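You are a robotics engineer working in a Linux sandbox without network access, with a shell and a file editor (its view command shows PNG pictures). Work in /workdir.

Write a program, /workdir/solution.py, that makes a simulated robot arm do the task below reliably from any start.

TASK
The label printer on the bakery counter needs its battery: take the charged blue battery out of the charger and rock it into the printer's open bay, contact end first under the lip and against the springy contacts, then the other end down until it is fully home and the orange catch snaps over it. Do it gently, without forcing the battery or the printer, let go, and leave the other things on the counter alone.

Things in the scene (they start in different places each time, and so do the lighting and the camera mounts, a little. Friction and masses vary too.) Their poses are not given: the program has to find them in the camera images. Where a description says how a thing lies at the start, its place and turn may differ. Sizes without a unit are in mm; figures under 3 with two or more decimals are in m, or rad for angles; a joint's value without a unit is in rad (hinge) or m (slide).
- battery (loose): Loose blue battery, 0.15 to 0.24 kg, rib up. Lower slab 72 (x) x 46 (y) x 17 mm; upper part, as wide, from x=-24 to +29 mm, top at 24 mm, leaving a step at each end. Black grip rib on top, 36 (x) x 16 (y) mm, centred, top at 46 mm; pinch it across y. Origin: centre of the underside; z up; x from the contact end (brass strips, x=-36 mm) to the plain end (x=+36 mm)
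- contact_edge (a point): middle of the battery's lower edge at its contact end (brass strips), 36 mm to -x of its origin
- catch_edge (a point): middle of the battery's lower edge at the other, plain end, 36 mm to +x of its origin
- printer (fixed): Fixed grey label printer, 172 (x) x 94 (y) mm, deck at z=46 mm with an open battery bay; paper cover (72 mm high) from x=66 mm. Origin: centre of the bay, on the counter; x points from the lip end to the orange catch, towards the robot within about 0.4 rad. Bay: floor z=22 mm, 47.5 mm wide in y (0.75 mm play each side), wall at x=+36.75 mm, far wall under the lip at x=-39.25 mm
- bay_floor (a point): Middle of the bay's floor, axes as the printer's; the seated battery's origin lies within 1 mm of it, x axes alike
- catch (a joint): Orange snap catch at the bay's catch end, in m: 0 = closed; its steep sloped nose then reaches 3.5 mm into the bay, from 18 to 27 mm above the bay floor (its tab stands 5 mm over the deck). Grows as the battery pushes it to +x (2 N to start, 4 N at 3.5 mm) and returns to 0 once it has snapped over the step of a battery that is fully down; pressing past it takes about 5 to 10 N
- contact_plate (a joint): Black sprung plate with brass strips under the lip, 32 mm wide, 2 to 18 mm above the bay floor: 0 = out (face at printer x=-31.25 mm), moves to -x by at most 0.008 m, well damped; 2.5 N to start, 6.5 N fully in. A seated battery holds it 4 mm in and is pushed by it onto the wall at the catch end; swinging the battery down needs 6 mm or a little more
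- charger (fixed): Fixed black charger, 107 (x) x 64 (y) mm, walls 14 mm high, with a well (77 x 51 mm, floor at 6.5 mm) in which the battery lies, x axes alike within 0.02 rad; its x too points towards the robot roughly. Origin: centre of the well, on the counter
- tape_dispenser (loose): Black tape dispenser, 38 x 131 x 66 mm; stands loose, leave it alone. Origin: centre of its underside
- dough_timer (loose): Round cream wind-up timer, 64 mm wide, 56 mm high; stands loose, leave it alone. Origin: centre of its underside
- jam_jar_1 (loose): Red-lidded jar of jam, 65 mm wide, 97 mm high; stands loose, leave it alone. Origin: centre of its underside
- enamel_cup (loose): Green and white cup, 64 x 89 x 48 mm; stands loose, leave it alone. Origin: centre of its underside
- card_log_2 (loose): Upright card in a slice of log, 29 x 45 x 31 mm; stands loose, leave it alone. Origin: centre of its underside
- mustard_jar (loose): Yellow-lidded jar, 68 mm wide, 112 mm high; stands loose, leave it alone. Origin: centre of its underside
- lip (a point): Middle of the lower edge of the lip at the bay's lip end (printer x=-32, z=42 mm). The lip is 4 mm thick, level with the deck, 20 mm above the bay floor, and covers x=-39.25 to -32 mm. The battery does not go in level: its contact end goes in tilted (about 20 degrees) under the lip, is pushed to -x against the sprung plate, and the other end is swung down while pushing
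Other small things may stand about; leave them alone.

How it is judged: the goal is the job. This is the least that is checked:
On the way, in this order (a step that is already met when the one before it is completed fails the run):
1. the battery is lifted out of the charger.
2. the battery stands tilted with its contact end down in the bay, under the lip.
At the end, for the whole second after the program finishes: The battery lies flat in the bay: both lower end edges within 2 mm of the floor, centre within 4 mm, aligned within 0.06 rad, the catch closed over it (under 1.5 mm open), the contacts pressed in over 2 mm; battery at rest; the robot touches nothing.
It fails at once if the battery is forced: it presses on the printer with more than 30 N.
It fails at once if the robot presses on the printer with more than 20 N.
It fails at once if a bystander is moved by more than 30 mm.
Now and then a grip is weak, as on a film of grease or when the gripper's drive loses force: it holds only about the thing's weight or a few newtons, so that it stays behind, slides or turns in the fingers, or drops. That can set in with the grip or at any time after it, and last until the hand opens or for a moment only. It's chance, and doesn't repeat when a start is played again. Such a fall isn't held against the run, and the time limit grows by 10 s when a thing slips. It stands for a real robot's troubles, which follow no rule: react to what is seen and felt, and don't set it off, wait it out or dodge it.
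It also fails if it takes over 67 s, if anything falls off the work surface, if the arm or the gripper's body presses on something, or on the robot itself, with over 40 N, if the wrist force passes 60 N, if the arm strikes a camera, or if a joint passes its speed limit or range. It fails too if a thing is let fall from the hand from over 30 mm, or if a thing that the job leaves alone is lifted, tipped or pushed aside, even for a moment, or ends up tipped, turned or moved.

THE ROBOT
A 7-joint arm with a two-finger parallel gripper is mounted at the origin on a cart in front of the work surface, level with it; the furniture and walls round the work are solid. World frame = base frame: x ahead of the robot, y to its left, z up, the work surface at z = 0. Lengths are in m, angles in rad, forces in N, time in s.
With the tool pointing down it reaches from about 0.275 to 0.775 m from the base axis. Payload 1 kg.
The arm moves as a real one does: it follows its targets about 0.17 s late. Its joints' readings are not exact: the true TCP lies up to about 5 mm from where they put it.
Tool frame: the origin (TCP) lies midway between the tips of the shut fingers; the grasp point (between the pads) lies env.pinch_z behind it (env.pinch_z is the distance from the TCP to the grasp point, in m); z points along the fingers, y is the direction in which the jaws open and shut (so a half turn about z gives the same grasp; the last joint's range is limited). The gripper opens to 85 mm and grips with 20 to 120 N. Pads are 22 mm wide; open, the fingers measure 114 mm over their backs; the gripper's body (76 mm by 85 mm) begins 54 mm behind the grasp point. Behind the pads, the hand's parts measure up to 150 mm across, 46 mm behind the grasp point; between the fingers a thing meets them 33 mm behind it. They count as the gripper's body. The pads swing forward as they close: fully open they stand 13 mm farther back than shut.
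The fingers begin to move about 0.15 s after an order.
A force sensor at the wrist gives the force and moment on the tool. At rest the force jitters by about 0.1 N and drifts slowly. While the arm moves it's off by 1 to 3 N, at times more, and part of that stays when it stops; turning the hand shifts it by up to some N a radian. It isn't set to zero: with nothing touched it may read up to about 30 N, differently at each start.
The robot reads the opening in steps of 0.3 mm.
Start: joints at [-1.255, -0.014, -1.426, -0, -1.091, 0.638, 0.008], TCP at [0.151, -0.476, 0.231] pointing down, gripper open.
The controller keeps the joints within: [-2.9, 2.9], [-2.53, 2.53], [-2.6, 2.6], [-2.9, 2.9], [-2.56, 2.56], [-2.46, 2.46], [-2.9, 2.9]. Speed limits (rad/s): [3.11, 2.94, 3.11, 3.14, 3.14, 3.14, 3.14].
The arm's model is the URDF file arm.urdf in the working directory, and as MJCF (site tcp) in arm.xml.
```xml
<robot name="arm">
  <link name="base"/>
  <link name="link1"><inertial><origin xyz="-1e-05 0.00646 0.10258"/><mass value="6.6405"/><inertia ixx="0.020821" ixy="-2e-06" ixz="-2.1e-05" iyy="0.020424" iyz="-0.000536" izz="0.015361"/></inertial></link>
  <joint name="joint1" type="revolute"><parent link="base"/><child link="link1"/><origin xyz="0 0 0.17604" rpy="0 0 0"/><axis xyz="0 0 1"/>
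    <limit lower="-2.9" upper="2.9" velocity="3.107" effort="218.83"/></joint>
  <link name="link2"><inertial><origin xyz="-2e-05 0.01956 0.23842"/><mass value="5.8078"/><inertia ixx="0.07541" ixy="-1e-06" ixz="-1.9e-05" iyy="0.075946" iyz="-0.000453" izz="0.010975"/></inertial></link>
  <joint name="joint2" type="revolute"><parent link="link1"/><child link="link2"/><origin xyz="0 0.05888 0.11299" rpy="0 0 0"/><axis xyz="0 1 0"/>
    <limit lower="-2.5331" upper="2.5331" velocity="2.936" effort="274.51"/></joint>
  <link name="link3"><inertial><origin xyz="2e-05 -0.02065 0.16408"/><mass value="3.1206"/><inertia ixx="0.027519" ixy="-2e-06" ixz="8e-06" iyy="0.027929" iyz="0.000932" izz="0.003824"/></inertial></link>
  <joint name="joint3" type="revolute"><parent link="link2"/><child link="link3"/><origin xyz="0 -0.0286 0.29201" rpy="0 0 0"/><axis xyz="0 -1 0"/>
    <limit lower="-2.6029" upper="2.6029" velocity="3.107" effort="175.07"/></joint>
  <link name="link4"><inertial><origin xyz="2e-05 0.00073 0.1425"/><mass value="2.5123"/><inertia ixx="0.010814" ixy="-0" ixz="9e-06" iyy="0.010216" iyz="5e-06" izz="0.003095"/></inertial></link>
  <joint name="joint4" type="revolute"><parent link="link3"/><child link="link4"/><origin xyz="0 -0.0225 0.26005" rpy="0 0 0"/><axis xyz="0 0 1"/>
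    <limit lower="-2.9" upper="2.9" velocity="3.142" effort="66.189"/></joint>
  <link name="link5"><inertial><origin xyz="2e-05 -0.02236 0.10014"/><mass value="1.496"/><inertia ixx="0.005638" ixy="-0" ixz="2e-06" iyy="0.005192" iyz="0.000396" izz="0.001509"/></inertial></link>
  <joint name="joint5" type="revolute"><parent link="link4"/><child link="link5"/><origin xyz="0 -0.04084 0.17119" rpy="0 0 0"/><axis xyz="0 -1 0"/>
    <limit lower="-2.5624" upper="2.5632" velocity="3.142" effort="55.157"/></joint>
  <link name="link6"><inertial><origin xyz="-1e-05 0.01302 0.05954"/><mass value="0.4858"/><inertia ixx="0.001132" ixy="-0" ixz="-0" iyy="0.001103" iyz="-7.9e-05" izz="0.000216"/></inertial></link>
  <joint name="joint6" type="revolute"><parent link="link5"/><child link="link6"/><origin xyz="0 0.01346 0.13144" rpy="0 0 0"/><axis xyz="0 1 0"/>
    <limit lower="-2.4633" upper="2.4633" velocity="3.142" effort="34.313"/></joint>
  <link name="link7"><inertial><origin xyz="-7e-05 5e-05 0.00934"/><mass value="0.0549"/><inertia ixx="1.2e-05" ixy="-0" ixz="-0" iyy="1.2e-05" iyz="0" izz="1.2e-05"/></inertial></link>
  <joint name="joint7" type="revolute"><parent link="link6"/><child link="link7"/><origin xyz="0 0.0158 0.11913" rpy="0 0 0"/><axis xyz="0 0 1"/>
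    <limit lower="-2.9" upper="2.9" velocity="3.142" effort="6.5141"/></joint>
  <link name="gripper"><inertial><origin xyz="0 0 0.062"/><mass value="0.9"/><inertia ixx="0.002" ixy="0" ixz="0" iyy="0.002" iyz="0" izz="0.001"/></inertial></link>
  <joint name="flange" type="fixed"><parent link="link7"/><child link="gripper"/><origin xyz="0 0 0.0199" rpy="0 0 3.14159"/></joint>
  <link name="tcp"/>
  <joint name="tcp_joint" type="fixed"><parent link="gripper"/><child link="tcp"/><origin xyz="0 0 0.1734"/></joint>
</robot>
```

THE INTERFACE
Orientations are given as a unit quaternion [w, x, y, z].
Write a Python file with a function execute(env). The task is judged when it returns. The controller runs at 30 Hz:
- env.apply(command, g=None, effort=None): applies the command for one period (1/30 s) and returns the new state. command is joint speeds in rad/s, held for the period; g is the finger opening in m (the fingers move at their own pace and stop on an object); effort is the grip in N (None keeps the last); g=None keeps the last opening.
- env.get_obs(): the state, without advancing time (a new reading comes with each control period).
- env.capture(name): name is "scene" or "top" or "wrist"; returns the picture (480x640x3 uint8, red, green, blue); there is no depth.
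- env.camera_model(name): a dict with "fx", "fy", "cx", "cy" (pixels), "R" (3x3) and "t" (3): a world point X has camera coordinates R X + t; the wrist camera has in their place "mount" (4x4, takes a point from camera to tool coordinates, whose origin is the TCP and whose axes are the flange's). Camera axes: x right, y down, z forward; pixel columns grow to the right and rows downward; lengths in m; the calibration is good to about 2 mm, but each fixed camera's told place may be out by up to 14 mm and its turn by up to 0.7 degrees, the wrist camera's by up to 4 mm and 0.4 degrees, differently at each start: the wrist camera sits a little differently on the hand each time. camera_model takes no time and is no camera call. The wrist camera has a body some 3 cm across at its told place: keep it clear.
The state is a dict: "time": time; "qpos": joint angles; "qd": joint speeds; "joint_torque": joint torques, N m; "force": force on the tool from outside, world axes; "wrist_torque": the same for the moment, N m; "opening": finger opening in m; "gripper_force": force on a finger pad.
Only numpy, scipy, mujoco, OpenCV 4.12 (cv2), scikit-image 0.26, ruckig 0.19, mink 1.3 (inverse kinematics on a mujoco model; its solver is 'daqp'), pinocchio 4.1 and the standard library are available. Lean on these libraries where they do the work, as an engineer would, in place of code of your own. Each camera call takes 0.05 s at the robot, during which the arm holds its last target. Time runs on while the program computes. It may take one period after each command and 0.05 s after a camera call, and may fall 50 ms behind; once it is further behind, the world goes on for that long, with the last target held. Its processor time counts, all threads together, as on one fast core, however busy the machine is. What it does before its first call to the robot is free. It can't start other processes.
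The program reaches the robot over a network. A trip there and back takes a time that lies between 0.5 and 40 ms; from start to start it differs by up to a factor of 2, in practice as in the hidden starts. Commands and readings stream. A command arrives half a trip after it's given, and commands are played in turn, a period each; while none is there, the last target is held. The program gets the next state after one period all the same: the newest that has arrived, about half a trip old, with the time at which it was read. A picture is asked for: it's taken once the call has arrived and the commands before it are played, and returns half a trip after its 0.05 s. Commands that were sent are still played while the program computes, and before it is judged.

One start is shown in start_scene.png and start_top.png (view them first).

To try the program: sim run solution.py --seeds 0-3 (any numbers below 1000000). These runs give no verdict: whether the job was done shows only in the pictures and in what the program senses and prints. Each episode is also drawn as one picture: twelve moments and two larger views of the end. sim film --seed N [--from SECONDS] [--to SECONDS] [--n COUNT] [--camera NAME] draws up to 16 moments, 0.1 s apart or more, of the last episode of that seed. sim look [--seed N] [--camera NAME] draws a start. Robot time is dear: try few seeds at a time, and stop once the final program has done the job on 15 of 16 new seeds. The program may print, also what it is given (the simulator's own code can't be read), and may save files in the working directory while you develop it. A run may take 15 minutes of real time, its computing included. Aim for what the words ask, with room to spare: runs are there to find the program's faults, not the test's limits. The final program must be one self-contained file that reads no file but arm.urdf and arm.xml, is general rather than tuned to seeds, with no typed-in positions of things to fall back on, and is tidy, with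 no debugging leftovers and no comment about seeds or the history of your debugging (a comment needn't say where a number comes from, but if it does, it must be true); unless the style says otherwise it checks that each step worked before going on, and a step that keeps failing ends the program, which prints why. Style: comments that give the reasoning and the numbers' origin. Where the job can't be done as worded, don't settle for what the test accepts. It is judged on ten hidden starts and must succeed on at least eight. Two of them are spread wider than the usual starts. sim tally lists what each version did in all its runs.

View /workdir/start_scene.png

View /workdir/start_top.png

```bash
cd /workdir; ls -la; cat arm.xml; sim --help; nproc; python -V
```

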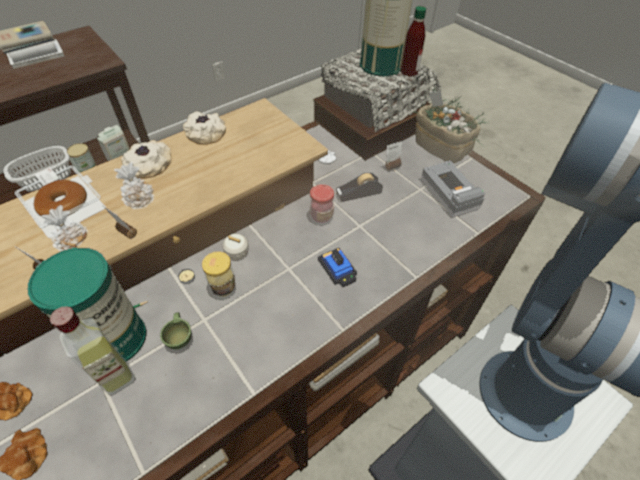

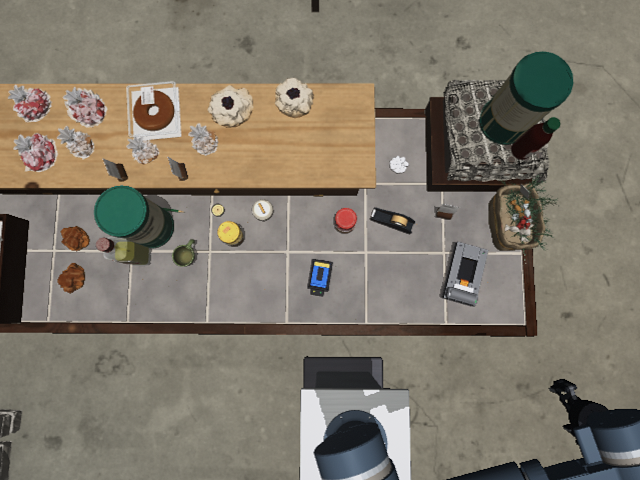

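```text
total 936
drwxr-xr-x  3 agent agent   4096 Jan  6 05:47 .
drwxr-xr-x 23 root  root    4096 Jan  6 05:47 ..
-rw-r--r--  1 agent agent   3490 Jan  1  1970 arm.urdf
-rw-r--r--  1 agent agent   2422 Jan  1  1970 arm.xml
drwxr-xr-x  2 agent agent   4096 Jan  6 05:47 pics
-rw-r--r--  1 agent agent 527817 Jan  1  1970 start_scene.png
-rw-r--r--  1 agent agent 406349 Jan  1  1970 start_top.png
<mujoco model="arm">
  <compiler angle="radian" eulerseq="XYZ"/>
  <worldbody>
    <body name="link1" pos="0 0 0.17604" euler="0 0 0">
      <joint name="joint1" axis="0 0 1" range="-2.9 2.9" armature="6.94"/>
      <inertial pos="-1e-05 0.00646 0.10258" mass="6.6405" fullinertia="0.020821 0.020424 0.015361 -2e-06 -2.1e-05 -0.000536"/>
      <body name="link2" pos="0 0.05888 0.11299" euler="0 0 0">
        <joint name="joint2" axis="0 1 0" range="-2.5331 2.5331" armature="11.4"/>
        <inertial pos="-2e-05 0.01956 0.23842" mass="5.8078" fullinertia="0.07541 0.075946 0.010975 -1e-06 -1.9e-05 -0.000453"/>
        <body name="link3" pos="0 -0.0286 0.29201" euler="0 0 0">
          <joint name="joint3" axis="0 -1 0" range="-2.6029 2.6029" armature="6.5"/>
          <inertial pos="2e-05 -0.02065 0.16408" mass="3.1206" fullinertia="0.027519 0.027929 0.003824 -2e-06 8e-06 0.000932"/>
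          <body name="link4" pos="0 -0.0225 0.26005" euler="0 0 0">
            <joint name="joint4" axis="0 0 1" range="-2.9 2.9" armature="0.845"/>
            <inertial pos="2e-05 0.00073 0.1425" mass="2.5123" fullinertia="0.010814 0.010216 0.003095 -0 9e-06 5e-06"/>
            <body name="link5" pos="0 -0.04084 0.17119" euler="0 0 0">
              <joint name="joint5" axis="0 -1 0" range="-2.5624 2.5632" armature="0.418"/>
              <inertial pos="2e-05 -0.02236 0.10014" mass="1.496" fullinertia="0.005638 0.005192 0.001509 -0 2e-06 0.000396"/>
              <body name="link6" pos="0 0.01346 0.13144" euler="0 0 0">
                <joint name="joint6" axis="0 1 0" range="-2.4633 2.4633" armature="0.24"/>
                <inertial pos="-1e-05 0.01302 0.05954" mass="0.4858" fullinertia="0.001132 0.001103 0.000216 -0 -0 -7.9e-05"/>
                <body name="link7" pos="0 0.0158 0.11913" euler="0 0 0">
                  <joint name="joint7" axis="0 0 1" range="-2.9 2.9" armature="0.0121"/>
                  <inertial pos="-7e-05 5e-05 0.00934" mass="0.0549" fullinertia="1.2e-05 1.2e-05 1.2e-05 -0 -0 0"/>
                  <body name="gripper" pos="0 0 0.0199" euler="0 0 3.14159">
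                    <inertial pos="0 0 0.062" mass="0.9" diaginertia="0.002 0.002 0.001"/>
                    <site name="tcp" pos="0 0 0.1734"/>
                  </body>
                </body>
              </body>
            </body>
          </body>
        </body>
      </body>
    </body>
  </worldbody>
</mujoco>usage: sim [-h] {run,look,film,tally} ...

positional arguments:
  {run,look,film,tally}

options:
  -h, --help            show this help message and exit
4
Python 3.13.15
```

```bash
cd /workdir; sim run --help; sim look --help; sim film --help; sim tally; for s in 1 2 3 4 5 6; do sim look --seed $s --camera top; done; ls pics
```

```text
usage: sim run [-h] [--seeds SEEDS] [--film] program

positional arguments:
  program

options:
  -h, --help     show this help message and exit
  --seeds SEEDS
  --film
usage: sim look [-h] [--seed SEED] [--camera CAMERA]

options:
  -h, --help       show this help message and exit
  --seed SEED
  --camera CAMERA
usage: sim film [-h] [--seed SEED] [--from START] [--to STOP] [--n N]
                [--camera CAMERA]

options:
  -h, --help       show this help message and exit
  --seed SEED
  --from START
  --to STOP
  --n N
  --camera CAMERA
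no runs yet
picture: /workdir/pics/look_1.png
picture: /workdir/pics/look_2.png
picture: /workdir/pics/look_3.png
picture: /workdir/pics/look_4.png
picture: /workdir/pics/look_5.png
picture: /workdir/pics/look_6.png
look_1.png
look_2.png
look_3.png
look_4.png
look_5.png
look_6.png
```

```bash
cd /workdir; for s in 7 8 9 10 11 12; do sim look --seed $s --camera top; done; python -c "
import cv2,numpy as np
im=[cv2.imread(f'pics/look_{i}.png') for i in range(1,13)]
print(im[0].shape)
for k in range(2):
  cv2.imwrite(f'm{k}.png',np.vstack([np.hstack(im[6*k+3*j:6*k+3*j+3]) for j in range(2)]))
"
```

View /workdir/m0.png

View /workdir/m1.png

```text
picture: /workdir/pics/look_7.png
picture: /workdir/pics/look_8.png
picture: /workdir/pics/look_9.png
picture: /workdir/pics/look_10.png
picture: /workdir/pics/look_11.png
picture: /workdir/pics/look_12.png
(480, 640, 3)
```

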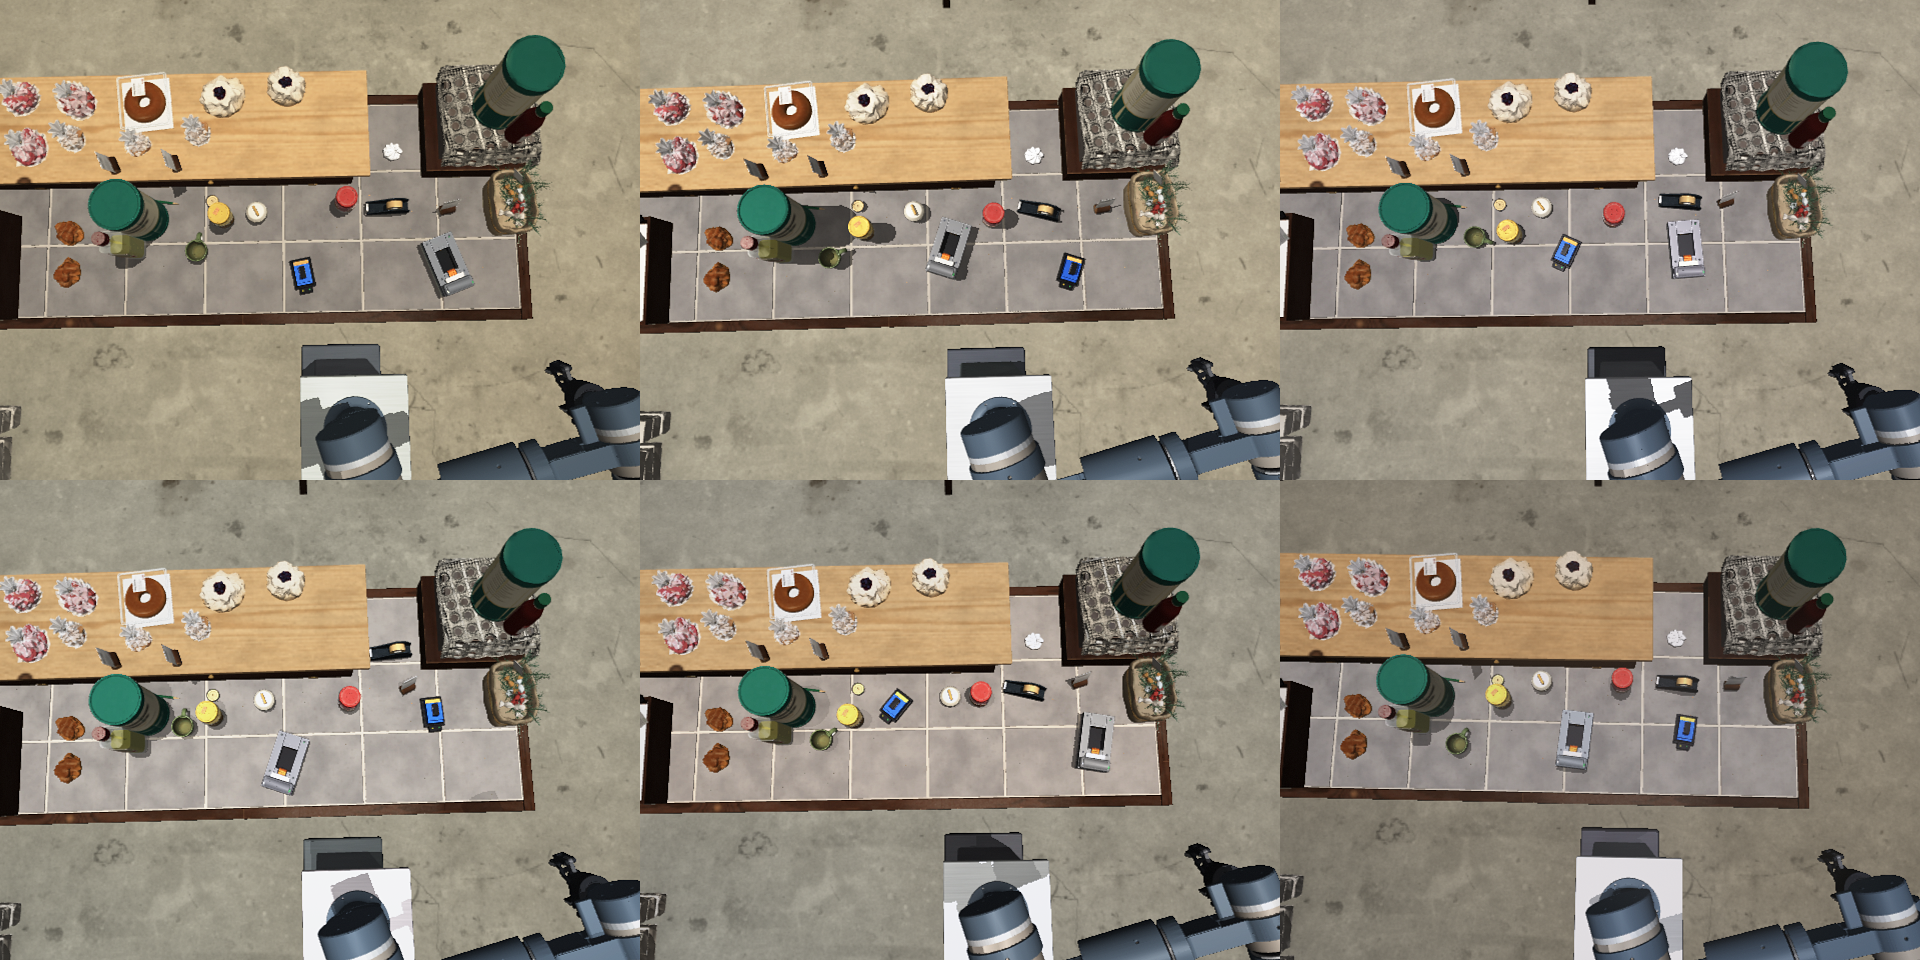

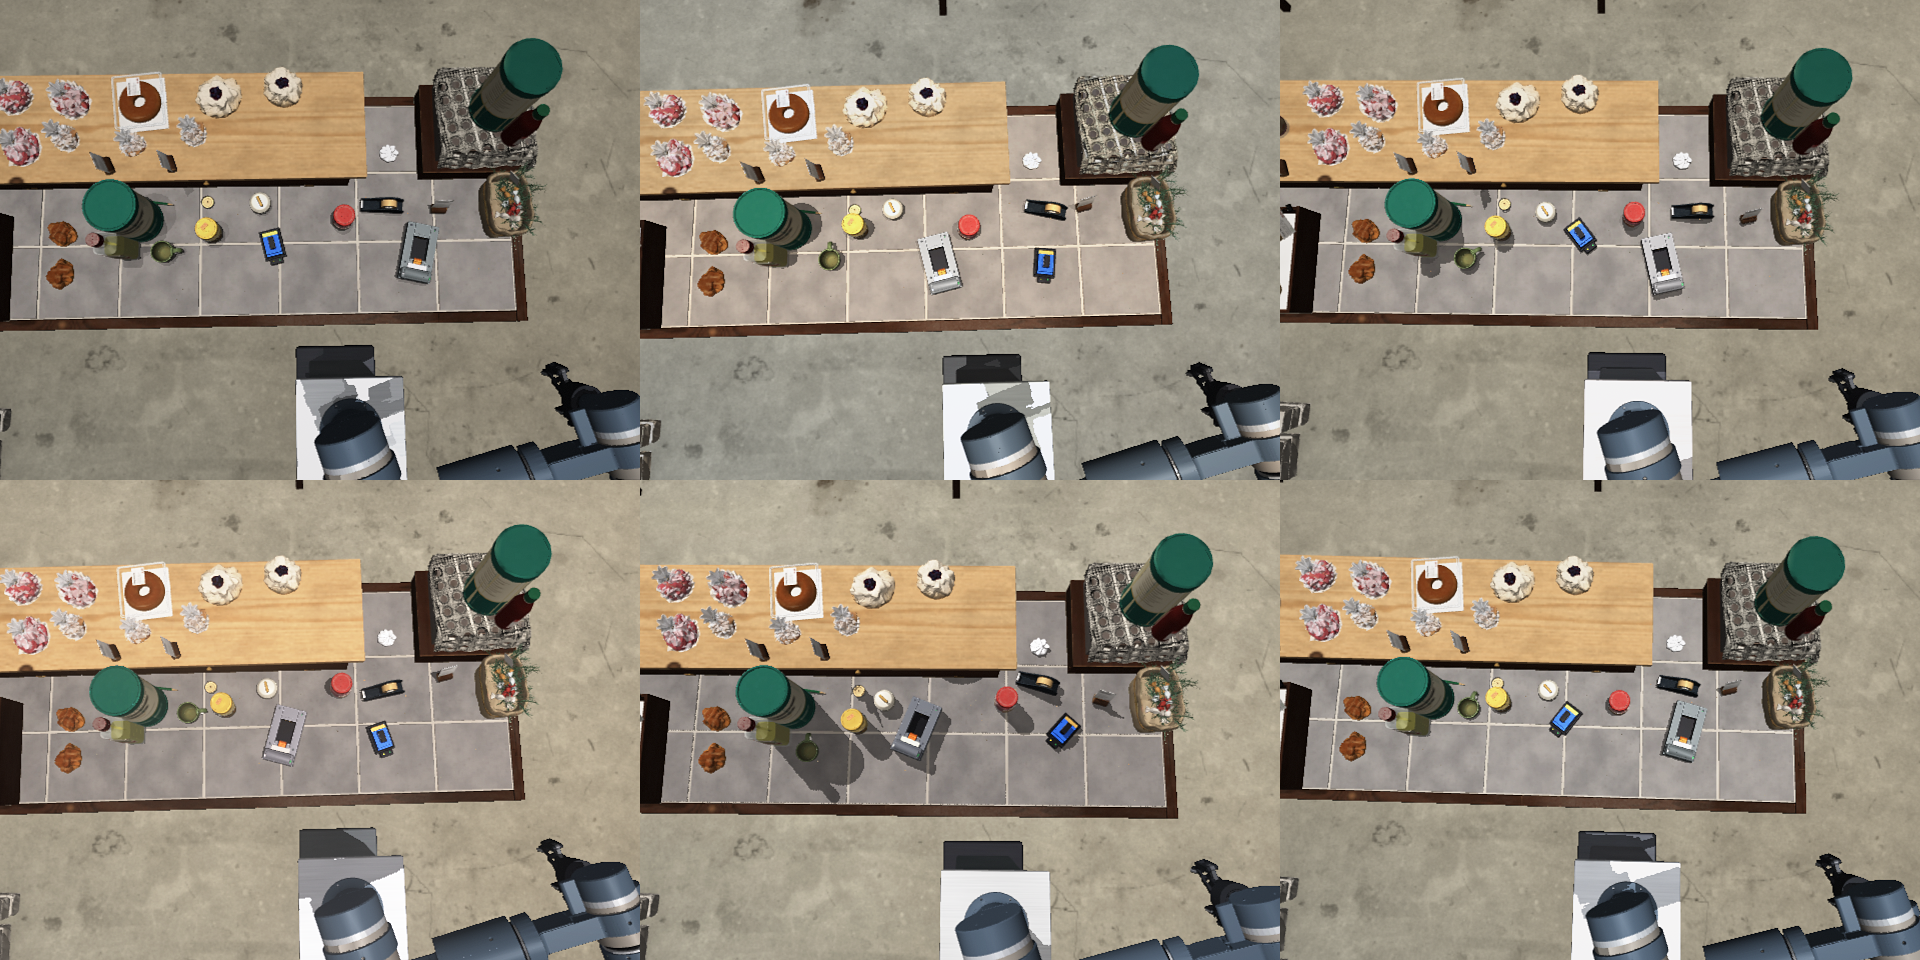

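```bash
cd /workdir; mkdir -p d; cat > p0.py <<'E'
import numpy as np, cv2, pickle
def execute(env):
    np.set_printoptions(precision=4,suppress=True)
    print(env.pinch_z,[a for a in dir(env) if not a.startswith('_')])
    print(env.get_obs())
    for n in ['scene','top','wrist']:
        print(n,env.camera_model(n)); cv2.imwrite(f'd/p0_{n}.png',env.capture(n)[...,::-1])
    pickle.dump({n:env.camera_model(n) for n in ['scene','top','wrist']},open('d/p0.pkl','wb'))
    for i in range(3): print(env.apply(np.zeros(7)))
E
sim run p0.py --seeds 0; ls d pics
```

View /workdir/d/p0_wrist.png

```text
seed 0: ran (1.55 s)
  peaks (forces smoothed over 0.04 s; joint_speed as a share of its limit): {'wrist_N': 0.06, 'joint_speed': 0.0}
  printed:
    0.0187 ['IKError', 'apply', 'camera_model', 'capture', 'get_obs', 'pinch_z']
    {'time': 0.0, 'qpos': array([-1.2554, -0.0138, -1.4267,  0.0001, -1.0915,  0.6383,  0.0076]), 'qd': array([-0.0009, -0.0003, -0.0003,  0.0001,  0.0002,  0.0015, -0.0003]), 'joint_torque': array([ -0.0052, -28.3653,  36.5712,  -1.0902,   1.9804,  -0.0129,
             0.0052]), 'force': array([  8.4324,  16.3042, -27.3157]), 'wrist_torque': array([ 0.5541, -0.0264,  0.1541]), 'gripper_force': 0.0, 'opening': 0.085536}
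    scene {'fx': 428.018136881857, 'fy': 428.018136881857, 'cx': 317.86683461474894, 'cy': 236.9687175261668, 'R': array([[-0.6644, -0.7472, -0.0193],
           [-0.5751,  0.5275, -0.6253],
           [ 0.4774, -0.4043, -0.7801]]), 't': array([0.4188, 0.2975, 0.8814])}
    top {'fx': 480.91300091948335, 'fy': 480.91300091948335, 'cx': 319.8023822490363, 'cy': 242.30497798982532, 'R': array([[-0.0031, -1.    ,  0.0013],
           [-0.9906,  0.0028, -0.1365],
           [ 0.1365, -0.0017, -0.9906]]), 't': array([0.1181, 0.5776, 1.4011])}
    wrist {'fx': 467.3997942287454, 'fy': 467.3997942287454, 'cx': 320.6001329226396, 'cy': 252.50173282123794, 'mount': array([[-0.0018, -0.9502, -0.3115,  0.0793],
           [ 1.    , -0.0019,  0.0003,  0.0138],
           [-0.0009, -0.3115,  0.9502, -0.1425],
           [ 0.    ,  0.    ,  0.    ,  1.    ]])}
    {'time': 0.1833, 'qpos': array([-1.2554, -0.0137, -1.4268,  0.    , -1.0915,  0.6384,  0.0076]), 'qd': array([-0.0002, -0.0001,  0.0011,  0.0005,  0.0001,  0.0007,  0.0002]), 'joint_torque': array([  0.0048, -28.3655,  37.9724,  -1.0928,   1.9816,  -0.0155,
            -0.004 ]), 'force': array([  8.4874,  16.3927, -27.3131]), 'wrist_torque': array([ 0.5521, -0.0197,  0.1506]), 'gripper_force': 0.0, 'opening': 0.085536}
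    {'time': 0.2167, 'qpos': array([-1.2554, -0.0137, -1.4268,  0.0001, -1.0915,  0.6384,  0.0076]), 'qd': array([ 0.0004,  0.0004,  0.0004,  0.0001, -0.0007,  0.    ,  0.    ]), 'joint_torque': array([ -0.0017, -28.3674,  38.2282,  -1.0799,   1.9757,  -0.0097,
            -0.003 ]), 'force': array([  8.4128,  16.3444, -27.3115]), 'wrist_torque': array([ 0.5554, -0.0222,  0.1566]), 'gripper_force': 0.0, 'opening': 0.085536}
    {'time': 0.25, 'qpos': array([-1.2554, -0.0137, -1.4268,  0.0001, -1.0915,  0.6384,  0.0076]), 'qd': array([0.0001, 0.0008, 0.0002, 0.0004, 0.0001, 0.0003, 0.0002]), 'joint_torque': array([ -0.0047, -28.3678,  38.4801,  -1.0978,   1.9838,  -0.02  ,
            -0.0064]), 'force': array([  8.3652,  16.1945, -27.2971]), 'wrist_torque': array([ 0.5584, -0.0277,  0.1542]), 'gripper_force': 0.0, 'opening': 0.085536}
seed 0 drawn, picture: /workdir/pics/film_1_0.png
1 run
d:
p0.pkl
p0_scene.png
p0_top.png
p0_wrist.png

pics:
film_1_0.png
look_1.png
look_10.png
look_11.png
look_12.png
look_2.png
look_3.png
look_4.png
look_5.png
look_6.png
look_7.png
look_8.png
look_9.png
```

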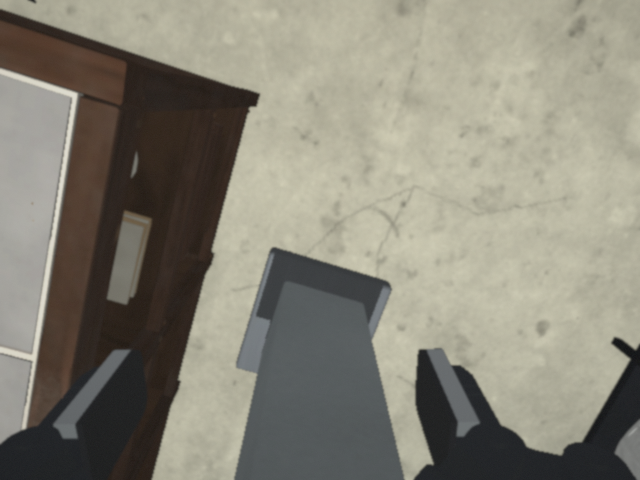

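View /workdir/pics/film_1_0.png

```bash
cd /workdir; cat > t0.py <<'E'
import numpy as np,cv2,pickle
np.set_printoptions(precision=3,suppress=True)
C=pickle.load(open('d/p0.pkl','rb'))
def ray(c,u,v):
    return -c['R'].T@c['t'], c['R'].T@np.array([(u-c['cx'])/c['fx'],(v-c['cy'])/c['fy'],1])
def at(c,u,v,z):
    o,d=ray(c,u,v); return o+d*(z-o[2])/d[2]
def tri(a,b):
    o1,d1=ray(C['top'],*a);o2,d2=ray(C['scene'],*b)
    s=np.linalg.lstsq(np.c_[d1,-d2],o2-o1,rcond=None)[0];return o1+s[0]*d1,o2+s[1]*d2
print([ -c['R'].T@c['t'] for c in (C['top'],C['scene'])])
print('shelf',tri((375,187),(327,155)),tri((375,84),(265,99)))
print('bat',at(C['top'],320,275,.03),'catch',at(C['top'],465,284,.05))
print('edge',at(C['top'],320,334,0),at(C['top'],535,334,0),at(C['top'],495,220,0.1))
print('can',tri((120,212),(70,280)),'basket',tri((495,220),(425,125)), 'box',tri((428,188),(372,135)))
for p in [(250,225),(430,230),(455,260)]: print(at(C['top'],*p,.03))
a=cv2.imread('d/p0_top.png');b=cv2.imread('d/p0_scene.png')
cv2.imwrite('m0.png',np.vstack([cv2.resize(a[180:330,270:540],None,fx=5,fy=5,interpolation=cv2.INTER_CUBIC),cv2.resize(b[140:290,270:540],None,fx=5,fy=5,interpolation=cv2.INTER_CUBIC)]))
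E
python t0.py
```

View /workdir/m0.png

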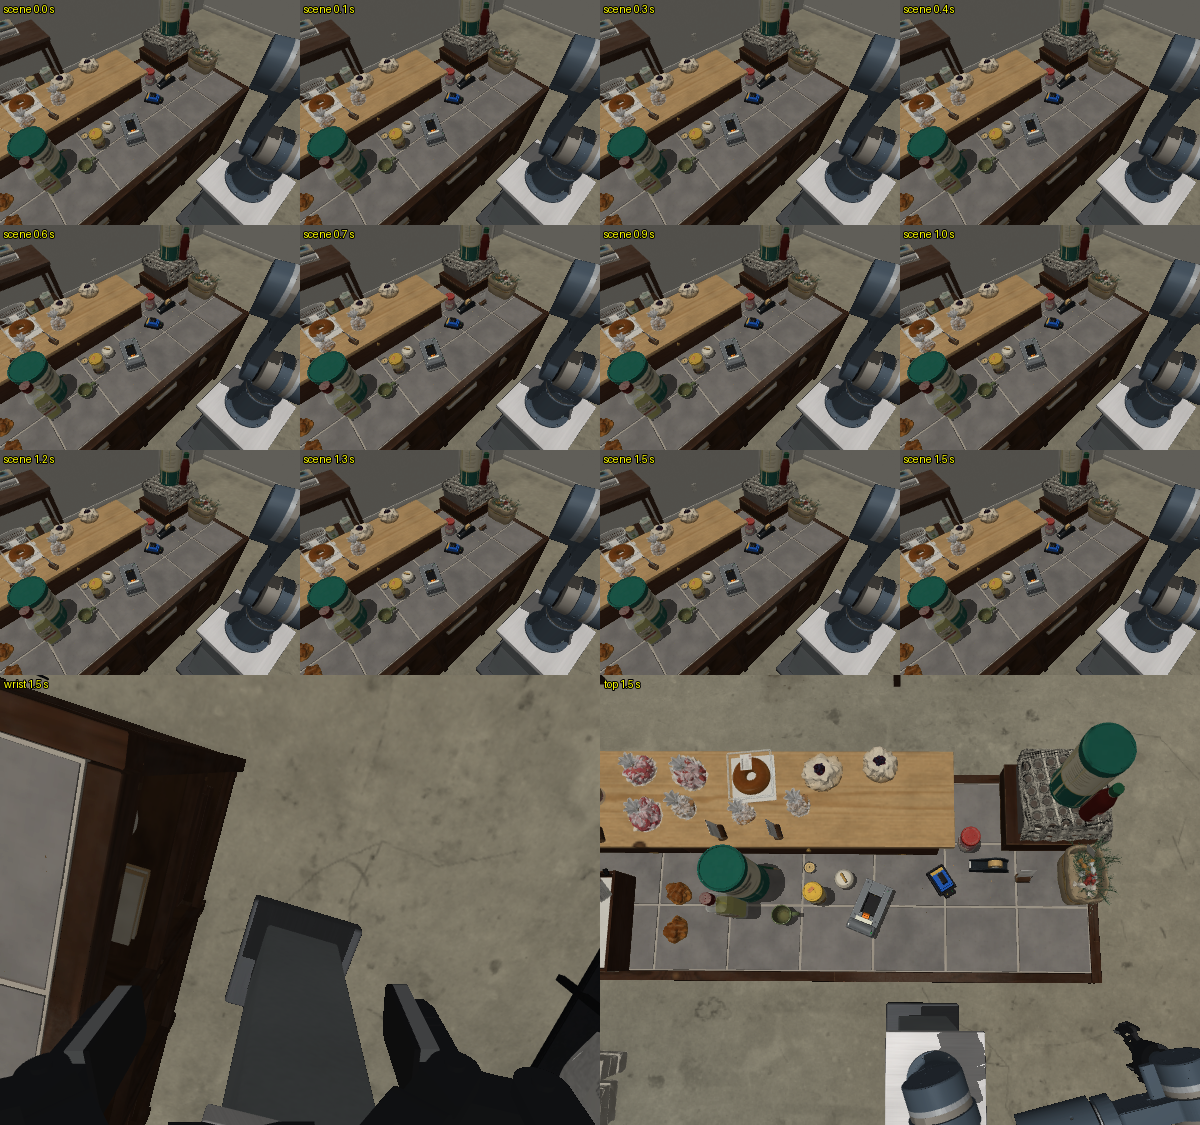

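```text
[array([0.381, 0.119, 1.467]), array([0.029, 0.512, 0.882])]
shelf (array([ 0.722, -0.04 ,  0.138]), array([ 0.679, -0.079,  0.132])) (array([ 1.014, -0.042,  0.172]), array([ 0.967, -0.095,  0.156]))
bat [0.481 0.116 0.03 ] catch [ 0.452 -0.31   0.05 ]
edge [0.306 0.117 0.   ] [ 0.304 -0.529  0.   ] [ 0.633 -0.39   0.1  ]
can (array([0.618, 0.607, 0.307]), array([0.602, 0.57 , 0.289])) basket (array([ 0.634, -0.391,  0.096]), array([ 0.611, -0.407,  0.098])) box (array([ 0.722, -0.194,  0.125]), array([ 0.665, -0.237,  0.121]))
[0.633 0.328 0.03 ]
[ 0.616 -0.217  0.03 ]
[ 0.524 -0.289  0.03 ]
```

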